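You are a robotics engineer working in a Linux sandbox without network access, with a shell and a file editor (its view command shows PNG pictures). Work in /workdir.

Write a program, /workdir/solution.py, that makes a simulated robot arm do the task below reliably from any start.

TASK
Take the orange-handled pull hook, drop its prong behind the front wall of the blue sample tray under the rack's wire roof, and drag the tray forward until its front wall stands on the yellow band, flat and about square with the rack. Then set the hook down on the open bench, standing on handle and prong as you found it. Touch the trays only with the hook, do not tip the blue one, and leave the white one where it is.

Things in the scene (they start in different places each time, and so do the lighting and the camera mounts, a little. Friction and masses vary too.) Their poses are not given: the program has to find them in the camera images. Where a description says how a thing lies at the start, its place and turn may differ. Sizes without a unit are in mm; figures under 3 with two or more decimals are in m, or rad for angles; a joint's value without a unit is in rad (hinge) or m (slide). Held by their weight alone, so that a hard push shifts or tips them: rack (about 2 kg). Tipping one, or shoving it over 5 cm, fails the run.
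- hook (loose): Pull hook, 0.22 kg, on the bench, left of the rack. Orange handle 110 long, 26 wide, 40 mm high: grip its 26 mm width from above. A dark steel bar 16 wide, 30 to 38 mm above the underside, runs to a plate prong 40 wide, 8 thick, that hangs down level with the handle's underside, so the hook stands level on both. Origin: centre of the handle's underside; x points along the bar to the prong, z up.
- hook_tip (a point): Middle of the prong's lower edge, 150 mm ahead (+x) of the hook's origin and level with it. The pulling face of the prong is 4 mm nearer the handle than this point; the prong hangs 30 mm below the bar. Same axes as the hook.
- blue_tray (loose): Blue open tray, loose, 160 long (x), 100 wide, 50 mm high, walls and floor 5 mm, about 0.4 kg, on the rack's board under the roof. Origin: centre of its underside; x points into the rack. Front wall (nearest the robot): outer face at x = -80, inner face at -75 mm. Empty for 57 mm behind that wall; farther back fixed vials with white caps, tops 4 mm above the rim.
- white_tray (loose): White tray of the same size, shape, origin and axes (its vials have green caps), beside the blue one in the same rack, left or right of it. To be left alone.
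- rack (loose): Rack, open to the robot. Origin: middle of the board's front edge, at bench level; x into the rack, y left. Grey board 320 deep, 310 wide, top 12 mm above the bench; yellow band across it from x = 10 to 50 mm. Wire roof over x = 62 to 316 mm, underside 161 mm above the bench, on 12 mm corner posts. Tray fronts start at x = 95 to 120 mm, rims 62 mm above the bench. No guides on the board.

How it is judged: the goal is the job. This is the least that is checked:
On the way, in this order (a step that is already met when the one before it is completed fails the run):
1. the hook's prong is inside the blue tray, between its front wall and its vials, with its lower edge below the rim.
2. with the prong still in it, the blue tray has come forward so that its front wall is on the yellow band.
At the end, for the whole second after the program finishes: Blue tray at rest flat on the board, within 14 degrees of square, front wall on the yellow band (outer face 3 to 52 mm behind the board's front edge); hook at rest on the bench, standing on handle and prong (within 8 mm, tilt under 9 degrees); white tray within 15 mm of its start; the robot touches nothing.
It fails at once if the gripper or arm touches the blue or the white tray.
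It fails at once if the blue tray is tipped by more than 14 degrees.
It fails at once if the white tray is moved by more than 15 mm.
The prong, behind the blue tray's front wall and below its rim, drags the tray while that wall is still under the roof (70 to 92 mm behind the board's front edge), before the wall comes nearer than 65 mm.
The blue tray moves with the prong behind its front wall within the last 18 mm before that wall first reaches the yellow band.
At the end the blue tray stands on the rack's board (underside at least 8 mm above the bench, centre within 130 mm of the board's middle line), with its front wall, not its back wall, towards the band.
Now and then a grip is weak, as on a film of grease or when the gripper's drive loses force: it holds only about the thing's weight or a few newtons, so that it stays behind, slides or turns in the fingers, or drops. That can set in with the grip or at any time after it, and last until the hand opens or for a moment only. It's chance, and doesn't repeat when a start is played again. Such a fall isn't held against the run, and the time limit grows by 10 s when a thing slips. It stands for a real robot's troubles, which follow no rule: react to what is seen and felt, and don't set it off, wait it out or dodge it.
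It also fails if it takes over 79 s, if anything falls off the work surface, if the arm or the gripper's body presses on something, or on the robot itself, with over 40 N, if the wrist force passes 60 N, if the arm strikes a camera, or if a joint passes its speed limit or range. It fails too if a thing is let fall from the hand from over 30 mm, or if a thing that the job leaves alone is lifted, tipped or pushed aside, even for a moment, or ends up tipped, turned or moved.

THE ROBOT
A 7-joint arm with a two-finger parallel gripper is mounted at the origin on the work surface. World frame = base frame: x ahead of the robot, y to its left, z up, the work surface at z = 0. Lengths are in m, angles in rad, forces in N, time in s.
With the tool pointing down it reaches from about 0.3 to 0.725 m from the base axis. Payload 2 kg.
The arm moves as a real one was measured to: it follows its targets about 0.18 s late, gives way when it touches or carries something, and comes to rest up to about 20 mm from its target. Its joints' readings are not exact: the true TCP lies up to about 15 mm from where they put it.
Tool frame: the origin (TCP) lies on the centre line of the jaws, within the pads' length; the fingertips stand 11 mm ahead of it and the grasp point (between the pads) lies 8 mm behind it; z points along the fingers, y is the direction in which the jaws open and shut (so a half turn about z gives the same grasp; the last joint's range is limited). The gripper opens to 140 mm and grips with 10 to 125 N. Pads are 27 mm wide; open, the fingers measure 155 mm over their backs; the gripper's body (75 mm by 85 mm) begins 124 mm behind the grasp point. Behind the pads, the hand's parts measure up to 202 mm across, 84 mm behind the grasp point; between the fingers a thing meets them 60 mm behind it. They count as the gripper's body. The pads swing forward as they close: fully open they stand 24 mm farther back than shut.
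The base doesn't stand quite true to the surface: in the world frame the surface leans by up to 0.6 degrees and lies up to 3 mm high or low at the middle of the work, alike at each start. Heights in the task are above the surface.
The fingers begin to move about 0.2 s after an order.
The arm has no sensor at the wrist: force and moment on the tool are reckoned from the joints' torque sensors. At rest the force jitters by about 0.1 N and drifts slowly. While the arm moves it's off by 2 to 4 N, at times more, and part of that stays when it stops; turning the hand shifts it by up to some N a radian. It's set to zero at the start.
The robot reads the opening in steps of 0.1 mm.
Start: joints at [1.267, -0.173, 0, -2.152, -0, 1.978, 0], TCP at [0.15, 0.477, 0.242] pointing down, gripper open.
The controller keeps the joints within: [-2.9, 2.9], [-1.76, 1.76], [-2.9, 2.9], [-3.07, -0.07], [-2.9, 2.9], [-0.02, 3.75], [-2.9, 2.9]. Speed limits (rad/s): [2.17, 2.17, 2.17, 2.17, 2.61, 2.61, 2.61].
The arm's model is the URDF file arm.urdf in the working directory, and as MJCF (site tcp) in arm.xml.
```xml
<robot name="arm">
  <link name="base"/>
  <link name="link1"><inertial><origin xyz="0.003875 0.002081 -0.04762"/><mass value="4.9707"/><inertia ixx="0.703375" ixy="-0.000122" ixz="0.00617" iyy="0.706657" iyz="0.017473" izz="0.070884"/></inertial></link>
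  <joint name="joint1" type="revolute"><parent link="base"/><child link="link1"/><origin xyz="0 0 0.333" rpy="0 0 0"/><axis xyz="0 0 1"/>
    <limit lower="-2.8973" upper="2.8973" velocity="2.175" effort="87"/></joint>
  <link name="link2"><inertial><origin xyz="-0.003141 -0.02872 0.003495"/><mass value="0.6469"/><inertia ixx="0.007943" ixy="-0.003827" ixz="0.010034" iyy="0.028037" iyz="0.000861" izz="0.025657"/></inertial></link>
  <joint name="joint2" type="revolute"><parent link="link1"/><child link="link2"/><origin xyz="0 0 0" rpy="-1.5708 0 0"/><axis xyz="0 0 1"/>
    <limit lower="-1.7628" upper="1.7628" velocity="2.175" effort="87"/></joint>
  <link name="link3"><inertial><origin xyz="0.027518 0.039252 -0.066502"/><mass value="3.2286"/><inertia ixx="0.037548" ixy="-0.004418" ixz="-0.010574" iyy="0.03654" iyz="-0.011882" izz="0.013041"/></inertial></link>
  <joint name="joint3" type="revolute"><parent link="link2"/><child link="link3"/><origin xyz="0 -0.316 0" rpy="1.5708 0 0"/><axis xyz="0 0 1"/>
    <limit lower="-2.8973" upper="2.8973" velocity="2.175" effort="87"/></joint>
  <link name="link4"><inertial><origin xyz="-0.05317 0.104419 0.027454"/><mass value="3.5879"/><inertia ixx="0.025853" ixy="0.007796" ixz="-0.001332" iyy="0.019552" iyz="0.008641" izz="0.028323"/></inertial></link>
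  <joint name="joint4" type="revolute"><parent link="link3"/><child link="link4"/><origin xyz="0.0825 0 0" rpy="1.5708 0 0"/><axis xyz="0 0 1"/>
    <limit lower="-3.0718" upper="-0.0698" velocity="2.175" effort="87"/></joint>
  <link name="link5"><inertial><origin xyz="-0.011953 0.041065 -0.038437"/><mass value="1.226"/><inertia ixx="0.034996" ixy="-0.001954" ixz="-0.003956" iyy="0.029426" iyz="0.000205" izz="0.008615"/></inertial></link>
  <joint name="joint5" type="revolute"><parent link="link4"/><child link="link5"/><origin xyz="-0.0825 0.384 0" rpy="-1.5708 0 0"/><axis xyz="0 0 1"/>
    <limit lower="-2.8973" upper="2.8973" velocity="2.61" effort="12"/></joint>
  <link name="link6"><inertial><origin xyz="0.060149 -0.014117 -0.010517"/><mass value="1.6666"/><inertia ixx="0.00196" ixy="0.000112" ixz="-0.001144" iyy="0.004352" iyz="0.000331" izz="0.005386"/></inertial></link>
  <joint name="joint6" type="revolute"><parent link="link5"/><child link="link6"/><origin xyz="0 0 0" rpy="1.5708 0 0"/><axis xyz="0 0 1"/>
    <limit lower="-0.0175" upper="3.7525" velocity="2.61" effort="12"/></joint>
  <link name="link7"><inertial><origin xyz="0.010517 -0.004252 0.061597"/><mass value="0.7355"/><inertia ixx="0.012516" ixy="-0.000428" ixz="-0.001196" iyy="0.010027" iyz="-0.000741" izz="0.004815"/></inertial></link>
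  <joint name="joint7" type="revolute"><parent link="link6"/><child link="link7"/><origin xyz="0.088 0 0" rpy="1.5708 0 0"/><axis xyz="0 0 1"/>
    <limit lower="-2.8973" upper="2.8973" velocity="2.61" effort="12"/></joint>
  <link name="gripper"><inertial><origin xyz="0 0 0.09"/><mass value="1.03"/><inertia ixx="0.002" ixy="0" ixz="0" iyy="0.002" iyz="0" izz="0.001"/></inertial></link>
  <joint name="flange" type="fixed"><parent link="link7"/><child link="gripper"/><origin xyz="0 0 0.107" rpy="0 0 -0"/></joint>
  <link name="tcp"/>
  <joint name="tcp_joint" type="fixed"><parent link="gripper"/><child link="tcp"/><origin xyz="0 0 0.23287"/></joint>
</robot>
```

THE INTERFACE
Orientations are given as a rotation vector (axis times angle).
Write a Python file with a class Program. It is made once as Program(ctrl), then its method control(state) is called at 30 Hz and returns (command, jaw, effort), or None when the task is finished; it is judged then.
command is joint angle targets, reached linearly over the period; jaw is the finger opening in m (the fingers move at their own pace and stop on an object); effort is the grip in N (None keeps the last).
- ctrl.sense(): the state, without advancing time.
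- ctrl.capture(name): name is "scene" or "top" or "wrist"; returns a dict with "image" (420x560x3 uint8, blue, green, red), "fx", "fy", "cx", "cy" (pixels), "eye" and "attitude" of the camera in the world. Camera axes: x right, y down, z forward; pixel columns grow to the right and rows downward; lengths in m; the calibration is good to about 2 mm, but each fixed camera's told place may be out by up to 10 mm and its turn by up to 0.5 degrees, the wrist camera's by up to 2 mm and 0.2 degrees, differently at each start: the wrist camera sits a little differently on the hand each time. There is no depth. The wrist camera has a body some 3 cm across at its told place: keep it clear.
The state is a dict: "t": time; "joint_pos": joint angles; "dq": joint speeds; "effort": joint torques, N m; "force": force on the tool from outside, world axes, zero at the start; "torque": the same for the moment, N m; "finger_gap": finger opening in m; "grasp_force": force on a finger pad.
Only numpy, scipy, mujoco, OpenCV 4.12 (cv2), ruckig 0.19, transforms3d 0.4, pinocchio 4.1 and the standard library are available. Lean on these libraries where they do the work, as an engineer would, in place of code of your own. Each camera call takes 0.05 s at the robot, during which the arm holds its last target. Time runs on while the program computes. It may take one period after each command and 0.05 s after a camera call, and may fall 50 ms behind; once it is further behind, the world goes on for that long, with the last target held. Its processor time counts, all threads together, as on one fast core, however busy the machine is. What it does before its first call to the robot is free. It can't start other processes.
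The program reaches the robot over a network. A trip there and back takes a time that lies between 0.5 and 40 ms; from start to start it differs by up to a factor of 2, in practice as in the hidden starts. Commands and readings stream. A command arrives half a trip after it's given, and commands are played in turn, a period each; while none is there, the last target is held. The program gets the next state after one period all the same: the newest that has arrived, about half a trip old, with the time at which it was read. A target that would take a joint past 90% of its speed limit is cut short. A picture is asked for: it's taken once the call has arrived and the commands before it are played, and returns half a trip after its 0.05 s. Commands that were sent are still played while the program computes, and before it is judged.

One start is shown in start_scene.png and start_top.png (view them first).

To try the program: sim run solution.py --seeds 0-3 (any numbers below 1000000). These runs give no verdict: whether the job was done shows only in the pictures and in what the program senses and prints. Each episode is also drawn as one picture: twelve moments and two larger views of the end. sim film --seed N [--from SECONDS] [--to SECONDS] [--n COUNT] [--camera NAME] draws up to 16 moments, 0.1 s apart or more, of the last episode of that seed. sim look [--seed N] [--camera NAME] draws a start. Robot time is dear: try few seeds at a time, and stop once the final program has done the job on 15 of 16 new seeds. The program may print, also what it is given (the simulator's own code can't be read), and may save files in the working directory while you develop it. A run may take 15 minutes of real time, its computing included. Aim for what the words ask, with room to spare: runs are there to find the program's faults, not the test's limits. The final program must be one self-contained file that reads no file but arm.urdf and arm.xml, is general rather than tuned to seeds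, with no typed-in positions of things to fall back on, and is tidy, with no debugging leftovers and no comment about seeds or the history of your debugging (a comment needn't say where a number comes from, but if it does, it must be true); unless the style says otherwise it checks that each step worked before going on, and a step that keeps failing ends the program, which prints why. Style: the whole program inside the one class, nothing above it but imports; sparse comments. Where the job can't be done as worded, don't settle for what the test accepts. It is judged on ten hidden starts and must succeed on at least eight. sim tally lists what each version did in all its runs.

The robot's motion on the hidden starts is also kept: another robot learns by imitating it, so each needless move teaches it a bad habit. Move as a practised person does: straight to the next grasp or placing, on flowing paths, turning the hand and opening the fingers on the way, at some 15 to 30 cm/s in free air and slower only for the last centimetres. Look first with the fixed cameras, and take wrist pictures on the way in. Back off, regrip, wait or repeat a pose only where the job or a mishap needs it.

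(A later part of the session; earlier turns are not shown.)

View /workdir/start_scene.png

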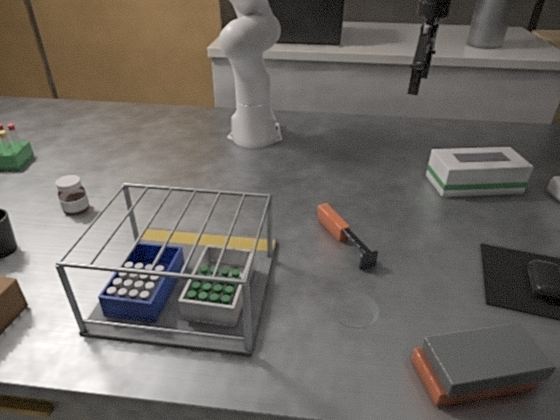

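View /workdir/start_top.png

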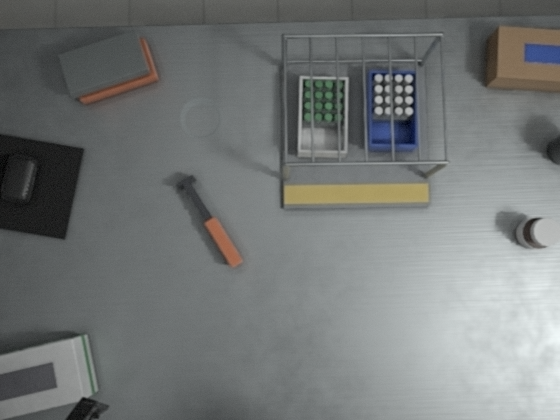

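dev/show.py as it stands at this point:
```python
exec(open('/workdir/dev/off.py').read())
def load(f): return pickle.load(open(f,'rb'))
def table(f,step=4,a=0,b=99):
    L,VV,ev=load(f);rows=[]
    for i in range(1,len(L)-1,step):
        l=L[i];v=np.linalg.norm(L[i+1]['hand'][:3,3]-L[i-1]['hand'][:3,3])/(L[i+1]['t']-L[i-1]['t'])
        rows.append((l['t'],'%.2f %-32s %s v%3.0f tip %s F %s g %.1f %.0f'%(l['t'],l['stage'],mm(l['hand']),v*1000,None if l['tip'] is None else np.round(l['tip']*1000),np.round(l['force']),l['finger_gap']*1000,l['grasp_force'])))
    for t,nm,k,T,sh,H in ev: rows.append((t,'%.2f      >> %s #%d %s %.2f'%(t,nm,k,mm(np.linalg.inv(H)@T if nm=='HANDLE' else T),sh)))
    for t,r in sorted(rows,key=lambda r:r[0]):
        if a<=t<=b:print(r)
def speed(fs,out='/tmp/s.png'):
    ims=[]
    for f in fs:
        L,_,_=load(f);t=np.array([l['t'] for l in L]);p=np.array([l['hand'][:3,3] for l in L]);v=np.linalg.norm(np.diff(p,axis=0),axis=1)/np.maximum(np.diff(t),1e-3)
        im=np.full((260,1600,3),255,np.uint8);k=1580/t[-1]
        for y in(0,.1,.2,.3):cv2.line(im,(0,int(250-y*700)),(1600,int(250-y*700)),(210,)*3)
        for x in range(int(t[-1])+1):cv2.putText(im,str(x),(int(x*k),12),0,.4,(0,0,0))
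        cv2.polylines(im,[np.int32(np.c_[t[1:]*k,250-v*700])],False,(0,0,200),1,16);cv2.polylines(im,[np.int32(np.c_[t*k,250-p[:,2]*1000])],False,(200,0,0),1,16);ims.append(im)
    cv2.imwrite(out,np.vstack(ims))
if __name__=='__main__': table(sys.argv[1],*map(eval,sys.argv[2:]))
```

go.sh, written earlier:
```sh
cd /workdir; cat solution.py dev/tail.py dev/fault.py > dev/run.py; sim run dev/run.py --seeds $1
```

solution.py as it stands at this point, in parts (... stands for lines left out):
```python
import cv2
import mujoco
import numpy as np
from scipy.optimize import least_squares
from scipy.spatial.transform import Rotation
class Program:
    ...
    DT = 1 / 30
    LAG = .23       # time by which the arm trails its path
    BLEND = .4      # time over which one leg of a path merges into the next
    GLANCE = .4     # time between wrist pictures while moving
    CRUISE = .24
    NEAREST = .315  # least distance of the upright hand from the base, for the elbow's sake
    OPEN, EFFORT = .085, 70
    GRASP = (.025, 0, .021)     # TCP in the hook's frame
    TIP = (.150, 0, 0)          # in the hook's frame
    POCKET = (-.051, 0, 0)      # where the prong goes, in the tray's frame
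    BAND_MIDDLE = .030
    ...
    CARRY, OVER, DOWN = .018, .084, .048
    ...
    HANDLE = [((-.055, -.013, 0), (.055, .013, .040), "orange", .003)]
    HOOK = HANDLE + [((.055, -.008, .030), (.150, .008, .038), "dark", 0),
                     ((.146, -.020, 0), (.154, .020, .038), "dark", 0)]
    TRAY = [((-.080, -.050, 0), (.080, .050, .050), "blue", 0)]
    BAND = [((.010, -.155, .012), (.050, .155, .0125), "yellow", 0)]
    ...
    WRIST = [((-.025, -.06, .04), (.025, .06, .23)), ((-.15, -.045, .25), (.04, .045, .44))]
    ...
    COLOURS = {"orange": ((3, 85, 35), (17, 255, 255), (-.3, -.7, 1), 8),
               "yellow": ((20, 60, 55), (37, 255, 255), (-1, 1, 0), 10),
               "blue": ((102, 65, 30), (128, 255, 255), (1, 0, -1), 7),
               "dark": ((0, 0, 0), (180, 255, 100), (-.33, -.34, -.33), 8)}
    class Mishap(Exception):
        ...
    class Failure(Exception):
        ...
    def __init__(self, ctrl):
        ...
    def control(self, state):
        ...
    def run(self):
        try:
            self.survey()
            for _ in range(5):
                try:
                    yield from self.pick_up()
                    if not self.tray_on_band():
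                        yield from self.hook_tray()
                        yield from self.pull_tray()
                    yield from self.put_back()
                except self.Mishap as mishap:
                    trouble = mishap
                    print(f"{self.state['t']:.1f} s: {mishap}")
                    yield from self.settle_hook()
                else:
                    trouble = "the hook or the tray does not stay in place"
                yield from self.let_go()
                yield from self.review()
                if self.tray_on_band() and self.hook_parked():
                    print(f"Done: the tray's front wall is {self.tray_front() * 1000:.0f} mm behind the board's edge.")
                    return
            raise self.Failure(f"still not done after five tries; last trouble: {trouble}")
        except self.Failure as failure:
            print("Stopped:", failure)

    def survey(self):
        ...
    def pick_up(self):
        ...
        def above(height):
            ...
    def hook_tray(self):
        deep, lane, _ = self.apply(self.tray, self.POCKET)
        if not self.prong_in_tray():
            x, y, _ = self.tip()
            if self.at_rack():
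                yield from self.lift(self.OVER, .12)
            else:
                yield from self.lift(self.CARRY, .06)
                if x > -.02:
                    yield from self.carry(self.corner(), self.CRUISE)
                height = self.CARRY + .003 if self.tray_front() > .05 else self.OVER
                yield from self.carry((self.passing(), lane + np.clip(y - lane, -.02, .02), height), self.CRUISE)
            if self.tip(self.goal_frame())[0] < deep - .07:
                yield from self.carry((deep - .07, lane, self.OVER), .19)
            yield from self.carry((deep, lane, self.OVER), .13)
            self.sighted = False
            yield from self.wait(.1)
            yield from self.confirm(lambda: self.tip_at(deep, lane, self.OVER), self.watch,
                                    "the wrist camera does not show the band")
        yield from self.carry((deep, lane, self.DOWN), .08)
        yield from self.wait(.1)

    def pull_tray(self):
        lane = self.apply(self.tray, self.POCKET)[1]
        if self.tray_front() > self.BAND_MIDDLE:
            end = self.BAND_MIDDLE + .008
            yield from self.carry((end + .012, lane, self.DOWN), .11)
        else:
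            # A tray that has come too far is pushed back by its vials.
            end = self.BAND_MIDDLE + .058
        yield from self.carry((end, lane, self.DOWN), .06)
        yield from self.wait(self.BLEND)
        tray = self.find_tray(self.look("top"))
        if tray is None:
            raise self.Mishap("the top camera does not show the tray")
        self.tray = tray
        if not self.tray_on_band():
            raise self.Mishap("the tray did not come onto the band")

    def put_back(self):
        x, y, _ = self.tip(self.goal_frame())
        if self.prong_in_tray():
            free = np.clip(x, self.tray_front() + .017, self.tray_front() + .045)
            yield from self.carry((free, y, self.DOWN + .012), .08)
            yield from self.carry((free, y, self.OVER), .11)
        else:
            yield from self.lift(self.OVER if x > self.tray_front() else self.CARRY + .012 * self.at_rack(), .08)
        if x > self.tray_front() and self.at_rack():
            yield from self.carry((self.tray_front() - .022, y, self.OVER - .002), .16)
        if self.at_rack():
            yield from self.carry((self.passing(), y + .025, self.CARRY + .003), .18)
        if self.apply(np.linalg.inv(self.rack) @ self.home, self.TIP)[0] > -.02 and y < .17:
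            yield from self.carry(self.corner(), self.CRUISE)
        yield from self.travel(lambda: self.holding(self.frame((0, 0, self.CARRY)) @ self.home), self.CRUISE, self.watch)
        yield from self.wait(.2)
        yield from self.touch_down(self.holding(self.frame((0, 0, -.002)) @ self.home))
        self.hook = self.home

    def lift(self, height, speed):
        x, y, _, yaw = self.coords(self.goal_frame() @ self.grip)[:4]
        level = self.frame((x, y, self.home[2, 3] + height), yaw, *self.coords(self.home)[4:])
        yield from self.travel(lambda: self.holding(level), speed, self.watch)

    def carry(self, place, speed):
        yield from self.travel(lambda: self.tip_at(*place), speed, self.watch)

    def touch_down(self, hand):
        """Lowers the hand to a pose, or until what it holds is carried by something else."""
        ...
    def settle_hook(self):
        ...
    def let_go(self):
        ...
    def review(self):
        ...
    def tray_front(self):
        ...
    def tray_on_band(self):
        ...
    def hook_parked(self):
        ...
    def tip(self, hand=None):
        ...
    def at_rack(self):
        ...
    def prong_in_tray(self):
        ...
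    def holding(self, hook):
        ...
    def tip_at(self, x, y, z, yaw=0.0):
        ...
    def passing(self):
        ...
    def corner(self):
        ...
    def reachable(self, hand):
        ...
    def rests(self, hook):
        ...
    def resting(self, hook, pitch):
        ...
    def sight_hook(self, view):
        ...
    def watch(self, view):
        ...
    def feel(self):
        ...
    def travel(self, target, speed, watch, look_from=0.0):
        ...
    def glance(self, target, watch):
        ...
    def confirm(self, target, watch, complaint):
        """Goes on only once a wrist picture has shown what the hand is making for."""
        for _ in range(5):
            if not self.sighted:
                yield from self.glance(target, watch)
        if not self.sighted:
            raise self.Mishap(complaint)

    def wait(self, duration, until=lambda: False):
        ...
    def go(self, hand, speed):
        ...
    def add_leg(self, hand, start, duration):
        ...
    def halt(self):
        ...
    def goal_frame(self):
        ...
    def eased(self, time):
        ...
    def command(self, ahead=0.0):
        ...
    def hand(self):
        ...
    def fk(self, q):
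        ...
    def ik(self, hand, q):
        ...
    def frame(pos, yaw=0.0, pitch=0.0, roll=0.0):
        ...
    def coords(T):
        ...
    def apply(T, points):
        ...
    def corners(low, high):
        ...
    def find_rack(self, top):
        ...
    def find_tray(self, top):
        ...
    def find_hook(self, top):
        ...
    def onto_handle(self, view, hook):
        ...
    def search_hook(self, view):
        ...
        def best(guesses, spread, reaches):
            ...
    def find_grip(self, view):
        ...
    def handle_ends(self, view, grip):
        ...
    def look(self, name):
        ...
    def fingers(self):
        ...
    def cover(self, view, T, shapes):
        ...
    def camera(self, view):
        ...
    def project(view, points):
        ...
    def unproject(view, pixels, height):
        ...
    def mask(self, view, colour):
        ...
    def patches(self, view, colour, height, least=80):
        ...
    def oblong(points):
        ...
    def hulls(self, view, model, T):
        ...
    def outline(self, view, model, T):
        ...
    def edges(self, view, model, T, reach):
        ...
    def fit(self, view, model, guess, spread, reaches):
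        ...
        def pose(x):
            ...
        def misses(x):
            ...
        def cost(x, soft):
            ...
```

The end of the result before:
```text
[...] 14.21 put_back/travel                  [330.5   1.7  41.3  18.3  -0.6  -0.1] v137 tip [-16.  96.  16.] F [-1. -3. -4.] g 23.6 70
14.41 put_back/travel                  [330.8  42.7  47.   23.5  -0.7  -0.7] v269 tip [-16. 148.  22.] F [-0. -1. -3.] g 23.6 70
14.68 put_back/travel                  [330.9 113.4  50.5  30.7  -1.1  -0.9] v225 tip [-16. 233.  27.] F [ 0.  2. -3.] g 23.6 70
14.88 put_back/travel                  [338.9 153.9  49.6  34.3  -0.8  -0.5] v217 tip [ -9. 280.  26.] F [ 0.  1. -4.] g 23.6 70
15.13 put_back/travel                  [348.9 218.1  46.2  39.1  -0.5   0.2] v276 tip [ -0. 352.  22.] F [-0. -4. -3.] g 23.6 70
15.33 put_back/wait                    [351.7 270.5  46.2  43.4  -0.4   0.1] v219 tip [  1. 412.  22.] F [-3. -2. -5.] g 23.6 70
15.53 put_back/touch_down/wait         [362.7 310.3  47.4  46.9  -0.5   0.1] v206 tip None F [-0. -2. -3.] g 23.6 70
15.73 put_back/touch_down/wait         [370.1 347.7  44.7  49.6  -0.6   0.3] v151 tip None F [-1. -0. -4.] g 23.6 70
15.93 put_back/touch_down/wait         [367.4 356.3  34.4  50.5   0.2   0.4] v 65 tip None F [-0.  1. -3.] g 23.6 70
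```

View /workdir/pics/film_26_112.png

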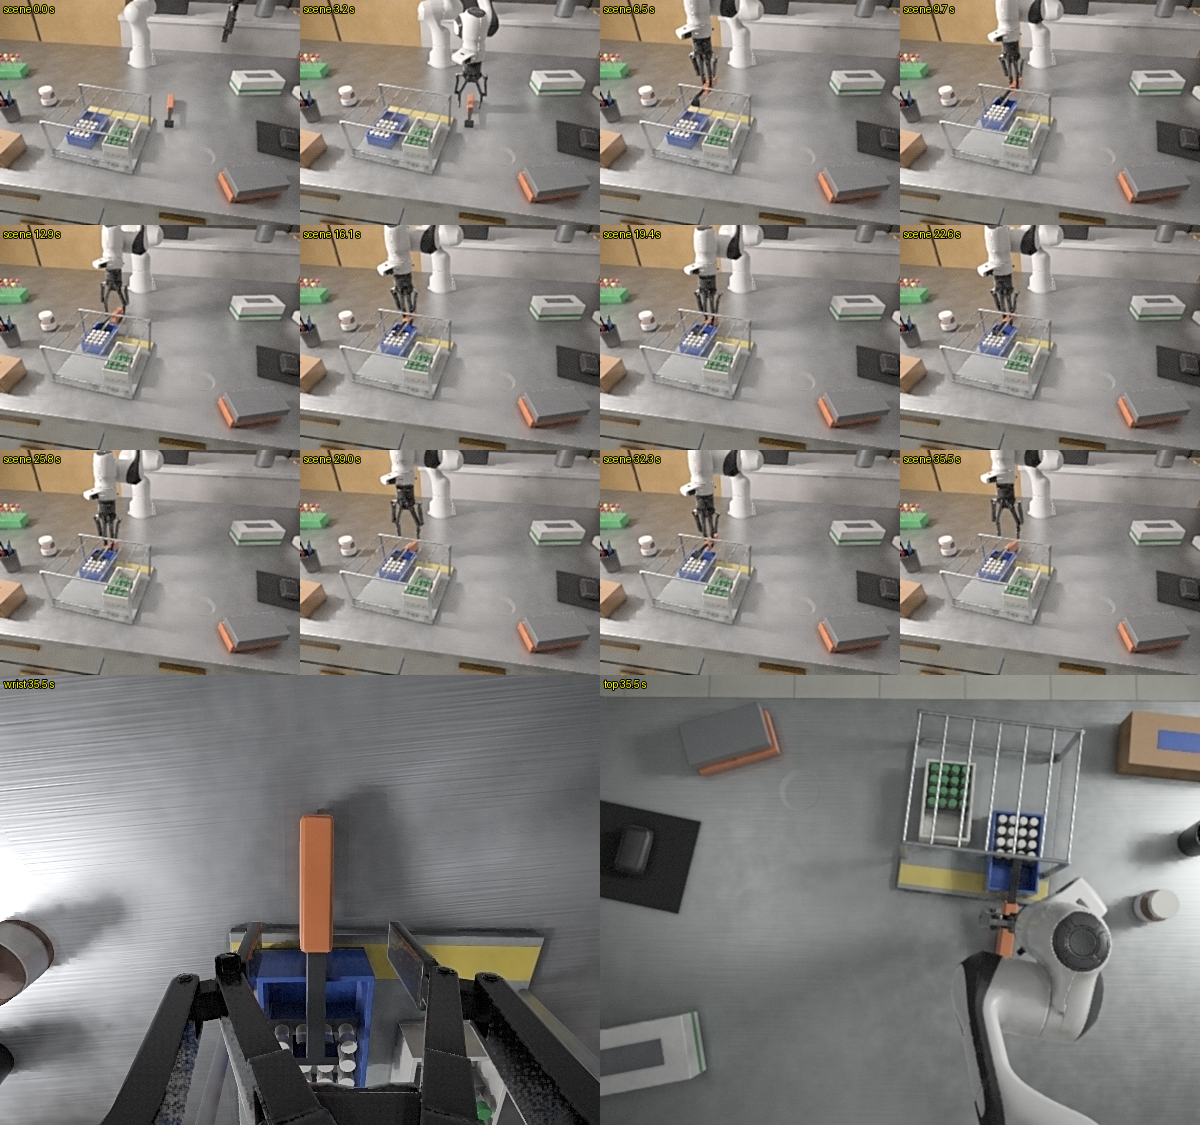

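```bash
cd /workdir; python dev/show.py log/run_1799221307829342980.pkl 1 25.8 26.6;  python dev/show.py log/run_1799221307829342980.pkl 2 30.2 31.8
python - <<'E'
s=open('solution.py').read()
def between(a,b,new):
    global s
    i=s.index(a);j=s.index(b,i);s=s[:i]+new+s[j:]
def rep(a,b):
    global s
    assert s.count(a)==1,a;s=s.replace(a,b)
rep("""                    if not self.tray_on_band():
                        yield from self.hook_tray()
                        yield from self.pull_tray()
""","""                    if not self.tray_on_band():
                        yield from self.pull_tray() if self.tray_front() > self.BAND_MIDDLE - .01 else self.push_tray()
                        yield from self.check_tray()
""")
rep("""                height = self.CARRY + .003 if self.tray_front() > .05 else self.OVER
                yield from self.carry((self.passing(), lane + np.clip(y - lane, -.02, .02), height), self.CRUISE)
""","""                side = lane + np.clip(y - lane, -.02, .02)
                yield from self.carry((self.passing(), side, self.CARRY + .003), self.CRUISE)
""")
between("    def pull_tray","        if self.at_rack():\n            yield from self.carry((self.passing(), y + .025","""    def pull_tray(self):
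        yield from self.hook_tray()
        lane = self.apply(self.tray, self.POCKET)[1]
        yield from self.carry((self.BAND_MIDDLE + .020, lane, self.DOWN), .11)
        yield from self.carry((self.BAND_MIDDLE + .008, lane, self.DOWN), .06)

    def push_tray(self):
        \"\"\"Pushes back a tray that a slipping hook has dragged past the band.\"\"\"
        front, lane, _ = self.apply(self.tray, (-.080, 0, 0))
        yield from self.withdraw()
        if not self.at_rack() and self.tip()[0] > -.02:
            yield from self.carry(self.corner(), self.CRUISE)
        yield from self.carry((front - .025, lane, .032), .13)
        yield from self.carry((self.BAND_MIDDLE - .004, lane, .032), .06)

    def check_tray(self):
        yield from self.wait(self.BLEND)
        tray = self.find_tray(self.look("top"))
        if tray is None:
            raise self.Mishap("the top camera does not show the tray")
        self.tray = tray
        if not self.tray_on_band():
            raise self.Mishap("the tray did not come onto the band")

    def withdraw(self):
        \"\"\"Lifts the hook, and brings its prong out over the tray's front wall if it is behind it.\"\"\"
        x, y, _ = self.tip(self.goal_frame())
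        front = self.tray_front()
        behind = x > front and self.at_rack()
        if self.prong_in_tray():
            yield from self.carry((front + .017, y, self.DOWN + .012), .08)
            yield from self.carry((front + .017, y, self.OVER), .11)
        else:
            yield from self.lift(self.OVER if behind else self.CARRY + .012 * self.at_rack(), .08)
        if behind:
            yield from self.carry((front - .022, y, self.OVER - .002), .16)

    def put_back(self):
        yield from self.withdraw()
        y = self.tip(self.goal_frame())[1]
""")
open('solution.py','w').write(s)
E
mv log/run* log/old; echo '{"stage":"none","when":"False","dur":0,"over":1}' > dev/q/a; sh dev/go.sh 112
```

```text
25.87      >> HANDLE #38 [-26.3   0.8 -18.1   0.1   0.1   0. ] 0.89
25.90 hook_tray/lift/travel            [504.9 -73.3  47.4  -5.1 -10.1  -0.1] v  2 tip [ 87. -75.  46.] F [ 1. -0. -1.] g 23.8 70
25.93 hook_tray/lift/travel            [504.9 -73.3  47.4  -5.1 -10.1  -0.1] v  1 tip [ 87. -75.  46.] F [ 1. -0. -1.] g 23.8 70
25.97 hook_tray/lift/travel            [504.9 -73.3  47.4  -5.1 -10.1  -0.1] v  0 tip [ 87. -75.  46.] F [-0. -1.  1.] g 23.8 71
26.00 hook_tray/lift/travel            [504.9 -73.3  47.4  -5.1 -10.1  -0.1] v  0 tip [ 87. -75.  46.] F [ 0. -1.  1.] g 23.8 71
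26.03 hook_tray/lift/travel            [504.9 -73.3  47.4  -5.1 -10.1  -0.1] v  0 tip [ 87. -75.  46.] F [ 1. -0. -0.] g 24.7 42
26.07 hook_tray/lift/travel            [504.9 -73.3  47.4  -5.1 -10.1  -0.1] v  0 tip [ 87. -75.  46.] F [ 0. -1. -1.] g 25.1 29
26.10 hook_tray/lift/travel            [504.9 -73.3  47.4  -5.1 -10.1  -0.1] v  2 tip [ 87. -75.  46.] F [ 1. -1. -1.] g 25.1 27
26.13 hook_tray/lift/travel            [504.9 -73.4  47.5  -5.1 -10.1  -0.1] v  6 tip [ 87. -75.  46.] F [ 1. -1. -2.] g 25.2 26
26.17 hook_tray/lift/travel            [505.1 -73.4  47.7  -5.1 -10.1  -0.1] v 11 tip [ 87. -75.  47.] F [ 1. -1. -2.] g 25.2 26
26.20 hook_tray/lift/travel            [505.3 -73.4  48.1  -5.1 -10.1  -0.1] v 16 tip [ 87. -75.  47.] F [ 1. -2. -3.] g 25.2 25
26.23 hook_tray/lift/travel            [505.1 -73.3  48.8  -5.1 -10.   -0.1] v 26 tip [ 87. -75.  47.] F [ 1. -1. -3.] g 25.2 25
26.27 hook_tray/lift/travel/glance     [504.8 -73.2  49.8  -5.1  -9.8  -0. ] v 38 tip [ 87. -74.  48.] F [-1. -2. -2.] g 25.2 25
26.30 settle_hook/touch_down/wait      [504.4 -73.   51.2  -5.1  -9.4   0. ] v 74 tip None F [-1. -1. -4.] g 23.5 74
26.42 settle_hook/touch_down/wait      [502.2 -72.   60.5  -5.   -7.3   0.2] v 91 tip None F [ 2. -2. -2.] g 23.5 74
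26.45 settle_hook/touch_down/wait      [502.1 -71.7  64.7  -5.   -6.6   0.3] v131 tip None F [ 2. -3. -4.] g 23.5 74
26.48 settle_hook/touch_down/wait      [503.2 -71.7  69.2  -5.   -6.2   0.4] v138 tip None F [ 1. -1. -2.] g 23.5 74
26.52 settle_hook/touch_down/wait      [504.9 -71.8  73.5  -5.   -6.    0.4] v129 tip None F [ 1. -1. -2.] g 23.5 74
26.55 settle_hook/touch_down/wait      [506.6 -72.   77.1  -5.   -6.    0.4] v108 tip None F [ 2. -1.  0.] g 23.5 74
26.58 settle_hook/touch_down/wait      [508.2 -72.1  79.9  -5.   -6.    0.4] v 80 tip None F [ 3. -2.  1.] g 23.5 74
30.30      >> HANDLE #44 [-25.4   0.9 -19.9   0.   -0.   -0. ] 0.93
30.33 put_back/lift/travel             [506.  -75.1  48.4  -3.9 -10.   -0.2] v  1 tip [ 89. -74.  46.] F [ 0. -0. -1.] g 23.6 70
30.40 put_back/lift/travel             [506.  -75.1  48.4  -3.9 -10.   -0.2] v  0 tip [ 89. -74.  46.] F [-0. -1.  0.] g 23.6 70
30.47 put_back/lift/travel             [505.9 -75.1  48.4  -3.9 -10.   -0.2] v  0 tip [ 89. -74.  46.] F [-0. -0.  0.] g 23.6 70
30.53 put_back/lift/travel             [506.  -75.1  48.4  -3.9 -10.   -0.2] v  1 tip [ 89. -74.  46.] F [-0. -0. -0.] g 23.6 70
30.60 put_back/lift/travel             [506.1 -75.1  48.5  -3.9 -10.   -0.2] v  7 tip [ 89. -74.  46.] F [-0. -1. -1.] g 23.6 70
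30.67 put_back/lift/travel             [506.8 -75.2  49.   -3.9 -10.1  -0.2] v 15 tip [ 90. -74.  46.] F [ 2. -0. -3.] g 23.6 70
30.73 put_back/lift/travel             [507.1 -75.2  50.   -3.9  -9.9  -0.2] v 35 tip [ 90. -74.  47.] F [ 0. -1. -2.] g 23.6 70
30.88 put_back/lift/travel             [506.1 -74.1  57.   -3.9  -8.    0. ] v 80 tip [ 89. -72.  50.] F [ 1. -3. -2.] g 23.9 60
30.95 put_back/lift/travel             [507.8 -73.8  62.8  -3.8  -7.5   0.1] v 92 tip [ 91. -72.  55.] F [ 1. -2. -3.] g 23.9 58
31.02 put_back/lift/travel             [508.  -73.2  69.1  -3.8  -6.6   0.2] v102 tip [ 91. -71.  59.] F [ 1. -2. -1.] g 23.4 72
31.08 put_back/carry/carry/travel      [508.2 -72.5  76.1  -3.7  -5.6   0.4] v104 tip [ 91. -70.  64.] F [ 2. -2.  0.] g 23.4 73
31.15 put_back/carry/carry/travel      [508.2 -71.9  82.7  -3.7  -4.7   0.5] v 95 tip [ 91. -69.  68.] F [ 4. -1. -3.] g 23.4 73
31.22 put_back/carry/carry/travel/glance [508.1 -71.4  88.6  -3.6  -3.8   0.6] v 82 tip [ 90. -69.  72.] F [ 2. -1. -3.] g 23.4 73
31.36 settle_hook/touch_down/wait      [508.6 -71.8  99.6  -3.6  -2.3   0.6] v 77 tip None F [ 2. -1. -4.] g 23.4 73
31.43 settle_hook/touch_down/wait      [508.2 -72.1 104.1  -3.7  -1.8   0.6] v 56 tip None F [ 1. -1. -3.] g 23.4 73
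31.49 settle_hook/touch_down/wait      [507.8 -72.  106.8  -3.8  -1.6   0.6] v 23 tip None F [ 0. -2. -1.] g 23.4 73
31.56 settle_hook/touch_down/wait      [506.9 -71.9 107.   -3.8  -1.4   0.6] v 19 tip None F [ 1.  0. -3.] g 23.4 73
31.62 settle_hook/touch_down/wait      [505.4 -71.6 106.4  -3.8  -1.1   0.6] v 25 tip None F [ 1. -1. -3.] g 23.4 73
31.69 settle_hook/touch_down/wait      [504.  -71.5 105.3  -3.8  -1.    0.6] v 32 tip None F [ 1. -1. -2.] g 23.4 73
31.76 settle_hook/touch_down/wait      [502.  -71.2 103.8  -3.8  -0.8   0.6] v 42 tip None F [ 2. -0. -2.] g 23.4 73
seed 112: ran (21.49 s, 0.07 s of it while the program computed)
  peaks (forces smoothed over 0.04 s; joint_speed as a share of its limit): {'wrist_N': 5.66, 'joint_speed': 0.34}
  printed:
    {'stage': 'none', 'when': 'False', 'dur': 0, 'over': 1}
    9.1 s: the tray did not come onto the band
    Done: the tray's front wall is 38 mm behind the board's edge.
    log/run_1799221370803082043.pkl
seed 112 drawn, picture: /workdir/pics/film_27_112.png
1 run
```

```bash
cd /workdir; python dev/show.py log/run_1799221370803082043.pkl 6 13 19.5 | cut -c1-150; python - <<'E'
s=open('solution.py').read()
s=s.replace("for _ in range(5):\n                try:","for _ in range(7):\n                try:").replace("after five tries","after seven tries").replace("(self.BAND_MIDDLE - .004, lane, .032)","(self.BAND_MIDDLE - .008, lane, .032)")
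s=s.replace("""                        yield from self.pull_tray() if self.tray_front() > self.BAND_MIDDLE - .01 else self.push_tray()
""","""                        too_far = self.tray_front() < self.BAND_MIDDLE - .01
                        yield from (self.push_tray() if too_far else self.pull_tray())
""")
open('solution.py','w').write(s)
E
sed -n '345,460p' solution.py
```

View /workdir/pics/film_27_112.png

```text
13.18 pick_up/wait                     [415.4 -68.6  38.   -4.7  -9.7  -0.1] v 18 tip None F [ 1. -4. -0.] g 35.5 0
13.33      >> HANDLE #19 [-24.1   1.2 -19.2   0.1  -0.1  -0. ] 1.00
13.47 push_tray/withdraw/carry/carry/travel [416.9 -68.4  39.   -4.7  -9.9  -0.1] v  0 tip [  4. -74.  36.] F [ 1. -3. -2.] g 23.8 69
13.67 push_tray/withdraw/carry/carry/travel [417.8 -68.   39.5  -4.6 -10.   -0.1] v 23 tip [  5. -74.  37.] F [ 1. -2. -1.] g 23.8 69
13.88      >> BAND #20 [546.6  -3.2   5.4  -5.   -0.2  -0.2] 0.00
13.94 push_tray/withdraw/carry/carry/travel [418.2 -63.8  49.6  -4.2  -6.4   0.3] v 78 tip [  5. -68.  39.] F [ 1. -3. -3.] g 23.8 69
14.14 push_tray/withdraw/carry/carry/travel [422.7 -63.1  67.4  -4.5  -3.2   0.5] v109 tip [  9. -68.  50.] F [ 3. -1. -2.] g 23.8 69
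14.34 push_tray/carry/carry/travel/glance [429.8 -65.2  90.5  -4.8  -1.4   0.3] v105 tip [ 16. -70.  69.] F [ 1. -2. -2.] g 23.8 69
14.46      >> BAND #21 [547.7  -2.2   5.8  -5.1  -0.2  -0.1] 0.82
14.62 push_tray/carry/carry/travel     [412.8 -62.6 102.2  -4.8   0.5   0.4] v 76 tip [ -3. -70.  76.] F [ 0. -2. -2.] g 23.8 69
14.82 push_tray/carry/carry/travel     [389.3 -60.   97.5  -4.8   0.8   0.2] v148 tip [-27. -70.  71.] F [ 3. -3.  1.] g 23.8 69
15.10 push_tray/carry/carry/travel     [376.8 -59.   69.1  -4.9  -0.2   0. ] v 79 tip [-39. -70.  45.] F [ 2. -3. -3.] g 23.8 69
15.30 push_tray/carry/carry/travel     [387.8 -60.7  60.1  -5.   -0.2   0. ] v 69 tip [-28. -71.  36.] F [ 1. -1. -3.] g 23.8 69
15.55      >> BAND #23 [547.7  -2.2   5.8  -5.1  -0.2  -0.1] 0.00
15.58 push_tray/carry/carry/travel     [406.3 -63.7  56.2  -5.1   0.1   0. ] v 62 tip [ -9. -72.  31.] F [ 0. -2. -2.] g 23.8 69
15.78 check_tray/wait                  [417.6 -64.7  57.   -5.1  -0.1  -0. ] v 63 tip [  2. -72.  32.] F [ 0. -2. -1.] g 23.8 69
15.98 check_tray/wait                  [431.4 -65.6  57.9  -5.1  -0.5  -0. ] v 70 tip [ 16. -72.  34.] F [-0. -2. -2.] g 23.8 69
16.16      >> TRAY #24 [647.1 -74.4  12.   -6.2   0.    0. ] 0.82
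16.34 put_back/carry/carry/travel      [444.4 -68.2  55.4  -5.1  -0.5  -0.1] v  8 tip [ 29. -74.  31.] F [ 0. -2. -1.] g 23.8 69
16.54 put_back/carry/carry/travel      [444.  -65.6  54.9  -5.1  -0.4  -0. ] v 48 tip [ 28. -71.  31.] F [ 2. -4. -2.] g 23.8 69
16.74 put_back/carry/carry/travel      [426.4 -52.3  48.5  -4.9   0.7  -0. ] v179 tip [  9. -59.  22.] F [ 1. -3. -2.] g 23.8 69
17.02 put_back/carry/carry/travel      [394.2 -16.3  43.1  -4.5   0.8  -0.4] v196 tip [-26. -25.  17.] F [ 0. -2.  0.] g 23.8 69
17.22 put_back/carry/carry/travel/glance [397.5  31.9  47.7  -3.3  -0.1  -0.9] v270 tip [-27.  26.  23.] F [ 1. -2. -2.] g 23.8 69
17.50 put_back/travel                  [405.5 100.8  49.6  -2.   -0.7  -0.7] v193 tip [-25.  98.  27.] F [-1. -2. -1.] g 23.8 69
17.70 put_back/travel                  [414.1 141.6  46.2  -2.1  -0.5  -0.2] v246 tip [-20. 139.  23.] F [ 1. -3. -1.] g 23.8 69
17.90 put_back/wait                    [428.1 192.3  46.3  -0.2  -0.7   0.5] v242 tip [-11. 195.  24.] F [-0. -3. -2.] g 23.8 69
18.10 put_back/touch_down/wait         [459.4 216.9  48.3   1.2  -0.6   0.5] v210 tip None F [ 1.  0. -1.] g 23.8 69
18.30 put_back/touch_down/wait         [496.1 213.3  41.6   1.7  -0.7   0.4] v119 tip None F [ 3. -2. -2.] g 23.8 69
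18.50 put_back/touch_down/wait         [493.  214.8  27.4   2.6   0.5  -0.1] v 88 tip None F [ 0. -4. -2.] g 23.8 69
18.70 let_go/wait                      [489.3 222.7  26.7   3.6   0.4  -0.2] v  3 tip None F [ 2. -0. -0.] g 23.8 70
18.90 let_go/wait                      [492.2 216.9  25.9   3.    0.2  -0.3] v 38 tip None F [ 0. -2.  0.] g 24.8 43
19.10 let_go/wait                      [492.7 214.9  25.2   2.8   0.1  -0.3] v  9 tip None F [ 1. -1. -0.] g 73.3 0
19.30 let_go/wait                      [492.8 217.6  27.3   3.1  -0.1  -0.2] v 43 tip None F [ 2. -2. -1.] g 85.0 0
19.50 let_go/wait                      [497.5 220.   44.4   3.1  -1.1   0.1] v139 tip None F [ 3. -0. -1.] g 85.0 0
            other = self.fit(view, model, self.onto_handle(view, guess), spread, (12, 6, 3))
            hook, share = max((hook, share), other, key=lambda found: found[1])
        if share > .55:
            self.hook, self.sighted = hook, close

    def watch(self, view):
        moved = abs(self.handle_ends(view, self.grip) - self.ends)
        if not np.all(moved[~np.isnan(self.ends)] < 1.6):
            raise self.Mishap("the hook slipped in the fingers")
        x, y, _ = self.tip(view["hand"])
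        if x > -.02 and abs(y) < .12 and not self.tray_on_band():
            self.cover(view, view["hand"] @ self.grip, [self.corners(*box[:2]) for box in self.HOOK])
            rack, share = self.fit(view, self.BAND, self.rack, (.01, .01, .005, .006, .006, .03), (24, 10, 5, 3))
            if share > .5:
                self.rack, self.sighted = rack, True

    def feel(self):
        if np.linalg.norm(self.state["force"]) > 20:
            raise self.Mishap("the hand ran into something")
        if self.grip is not None:
            if not .018 < self.state["finger_gap"] < .032:
                raise self.Mishap("the hook left the fingers")
            if self.state["grasp_force"] > self.EFFORT / 3:
                self.firm_at = self.clock
            elif self.clock - self.firm_at > .12:
                raise self.Mishap("the grip went weak")

    # ---- motion ----

    def travel(self, target, speed, watch, look_from=0.0):
        """Follows a leg to where the next one should begin, steering by wrist pictures."""
        self.go(target(), speed)
        first = self.clock + look_from * (self.legs_end - self.clock)
        while self.clock + self.DT < self.legs_end:
            self.feel()
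            if self.clock > max(first, self.glanced + self.GLANCE):
                yield from self.glance(target, watch)
            else:
                yield self.command()

    def glance(self, target, watch):
        # The arm's target stands still during a picture, so aim at the middle of that pause.
        yield self.command(ahead=self.DT)
        view = self.look("wrist")
        self.glanced = self.clock
        watch(view)
        self.add_leg(target(), self.clock, .15)

    def confirm(self, target, watch, complaint):
        """Goes on only once a wrist picture has shown what the hand is making for."""
        for _ in range(5):
            if not self.sighted:
                yield from self.glance(target, watch)
        if not self.sighted:
            raise self.Mishap(complaint)

    def wait(self, duration, until=lambda: False):
        end = self.clock + duration
        while self.clock < end:
            if until():
                return True
            if self.grip is not None:
                self.feel()
            yield self.command()
        return False

    def go(self, hand, speed):
        change = self.coords(hand) - self.goal
        duration = max(np.linalg.norm(change[:3]) / speed, np.linalg.norm(change[3:]) / (4 * speed), self.DT)
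        start = max(self.legs_end, self.clock - self.DT)
        self.add_leg(hand, start, duration)
        self.legs_end = start + duration

    def add_leg(self, hand, start, duration):
        goal = self.coords(hand)
        self.legs = [leg for leg in self.legs if leg[0] + leg[1] + self.BLEND > self.clock]
        self.legs.append((start, duration, goal - self.goal))
        self.goal = goal

    def halt(self):
        self.legs, self.legs_end, self.goal = [], self.clock, self.pose

    def goal_frame(self):
        return self.frame(self.goal[:3], *self.goal[3:])

    def eased(self, time):
        """Distance covered by a motion that works up smoothly to unit speed."""
        u = min(max(time / self.BLEND, 0), 1)
        return self.BLEND * (u ** 3 - u ** 4 / 2) + max(time - self.BLEND, 0)

    def command(self, ahead=0.0):
        now = self.clock + ahead
        self.pose = self.goal.copy()
        for start, duration, change in self.legs:
            self.pose -= change * (1 - (self.eased(now - start) - self.eased(now - start - duration)) / duration)
        q = self.ik(self.frame(self.pose[:3], *self.pose[3:]), self.q)
        speed = (q - self.q) / max(now - self.trail[-1][0], self.DT)
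        self.q, self.trail = q, self.trail[-15:] + [(now, q)]
        # The joints are soft and have friction: steer them to where the path was one lag ago.
        times, past = zip(*self.trail)
        due = np.array([np.interp(self.clock - self.LAG, times, joint) for joint in np.transpose(past)])
        error = due - self.state["joint_pos"]
        self.trim = np.clip(self.trim + 1.5 * self.DT * error, -.05, .05)
        return q + .007 * np.tanh(speed / .03) + .7 * error + self.trim, self.jaw, self.EFFORT

    def hand(self):
        return self.fk(self.state["joint_pos"])

    def fk(self, q):
        self.data.qpos[:] = q
        mujoco.mj_kinematics(self.model, self.data)
        T = np.eye(4)
        T[:3, :3] = self.data.site_xmat[0].reshape(3, 3) * (1, -1, -1)
        T[:3, 3] = self.data.site_xpos[0]
        return T
```

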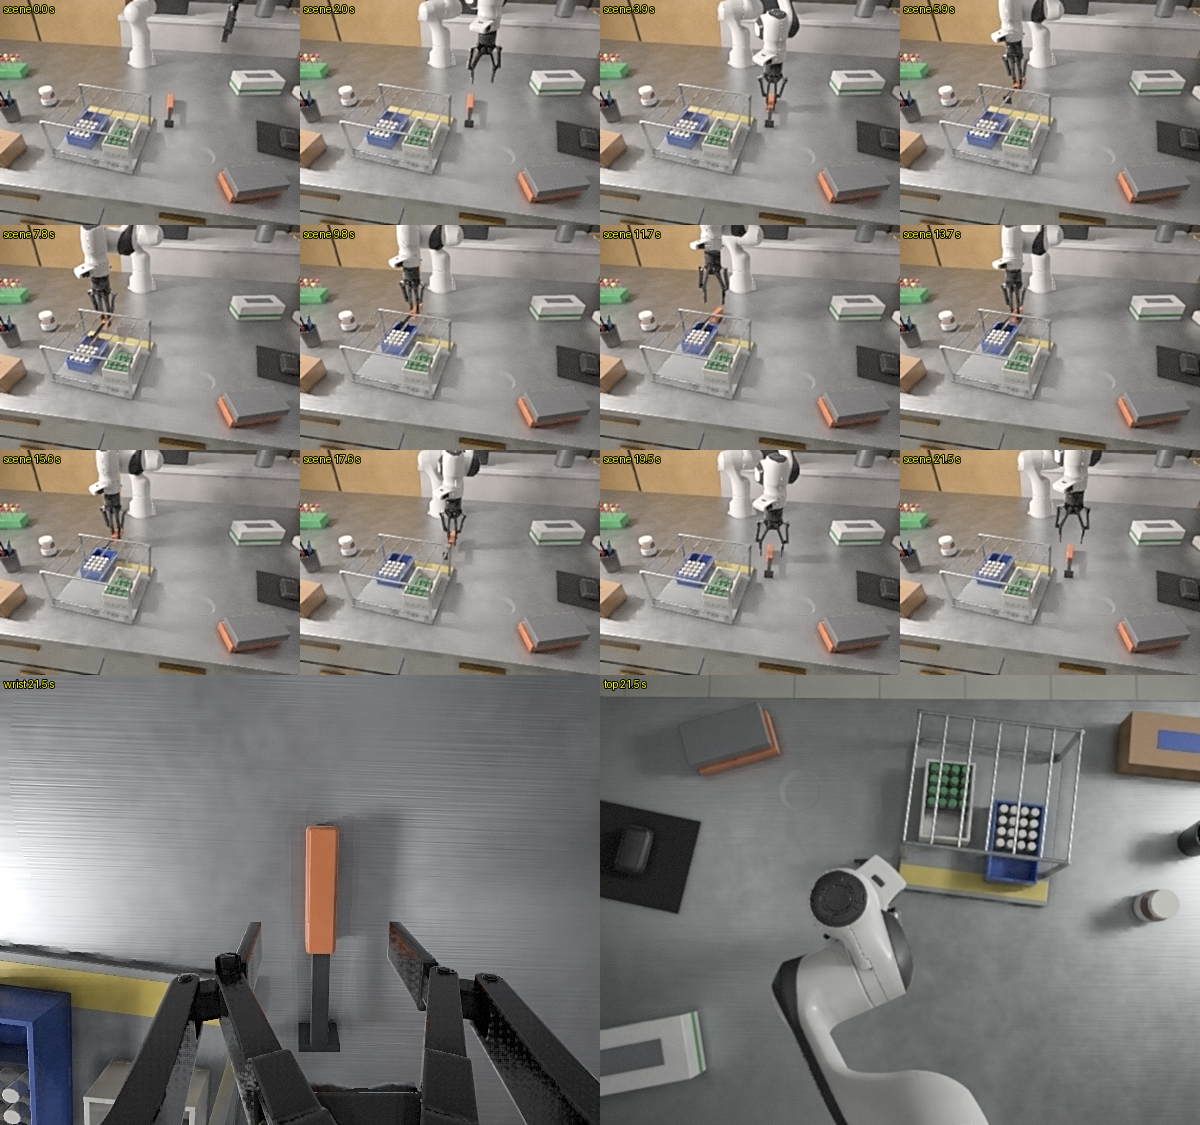

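```bash
cd /workdir; python - <<'E'
s=open('solution.py').read()
a="""        yield from self.travel(lambda: self.holding(self.frame((0, 0, self.CARRY)) @ self.home), self.CRUISE, self.watch)
        yield from self.wait(.2)
"""
b="""        above = self.holding(self.frame((0, 0, self.CARRY)) @ self.home)
        way = above[:3, 3] - self.goal[:3]
        if np.linalg.norm(way) > .06:
            yield from self.travel(lambda: self.frame(-.03 * way / np.linalg.norm(way)) @ above, self.CRUISE, self.watch)
        yield from self.travel(lambda: above, .12, self.watch)
        yield from self.wait(.08)
"""
assert a in s;open('solution.py','w').write(s.replace(a,b))
E
sim run solution.py --seeds 2000-2007
```

```text
seed 2000: ran (16.0 s)
  peaks (forces smoothed over 0.04 s; joint_speed as a share of its limit): {'wrist_N': 6.07, 'joint_speed': 0.42}
  printed:
    Done: the tray's front wall is 31 mm behind the board's edge.
seed 2001: ran (13.82 s)
  peaks (forces smoothed over 0.04 s; joint_speed as a share of its limit): {'wrist_N': 4.64, 'joint_speed': 0.42}
  printed:
    Done: the tray's front wall is 29 mm behind the board's edge.
seed 2002: ran (14.82 s)
  peaks (forces smoothed over 0.04 s; joint_speed as a share of its limit): {'wrist_N': 5.04, 'joint_speed': 0.34}
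  printed:
    Done: the tray's front wall is 30 mm behind the board's edge.
seed 2003: ran (15.33 s)
  peaks (forces smoothed over 0.04 s; joint_speed as a share of its limit): {'wrist_N': 5.49, 'joint_speed': 0.39}
  printed:
    Done: the tray's front wall is 31 mm behind the board's edge.
seed 2004: ran (14.4 s)
  peaks (forces smoothed over 0.04 s; joint_speed as a share of its limit): {'wrist_N': 5.85, 'joint_speed': 0.33}
  printed:
    Done: the tray's front wall is 28 mm behind the board's edge.
seed 2005: ran (16.37 s)
  peaks (forces smoothed over 0.04 s; joint_speed as a share of its limit): {'wrist_N': 6.48, 'joint_speed': 0.38}
  printed:
    Done: the tray's front wall is 32 mm behind the board's edge.
seed 2006: ran (15.53 s)
  peaks (forces smoothed over 0.04 s; joint_speed as a share of its limit): {'wrist_N': 4.07, 'joint_speed': 0.34}
  printed:
    Done: the tray's front wall is 32 mm behind the board's edge.
seed 2007: ran (15.38 s)
  peaks (forces smoothed over 0.04 s; joint_speed as a share of its limit): {'wrist_N': 5.18, 'joint_speed': 0.36}
  printed:
    Done: the tray's front wall is 31 mm behind the board's edge.
seed 2000 drawn, picture: /workdir/pics/film_35_2000.png
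seed 2001 drawn, picture: /workdir/pics/film_35_2001.png
seed 2002 drawn, picture: /workdir/pics/film_35_2002.png
seed 2003 drawn, picture: /workdir/pics/film_35_2003.png
seed 2004 drawn, picture: /workdir/pics/film_35_2004.png
seed 2005 drawn, picture: /workdir/pics/film_35_2005.png
seed 2006 drawn, picture: /workdir/pics/film_35_2006.png
seed 2007 drawn, picture: /workdir/pics/film_35_2007.png
8 run
```

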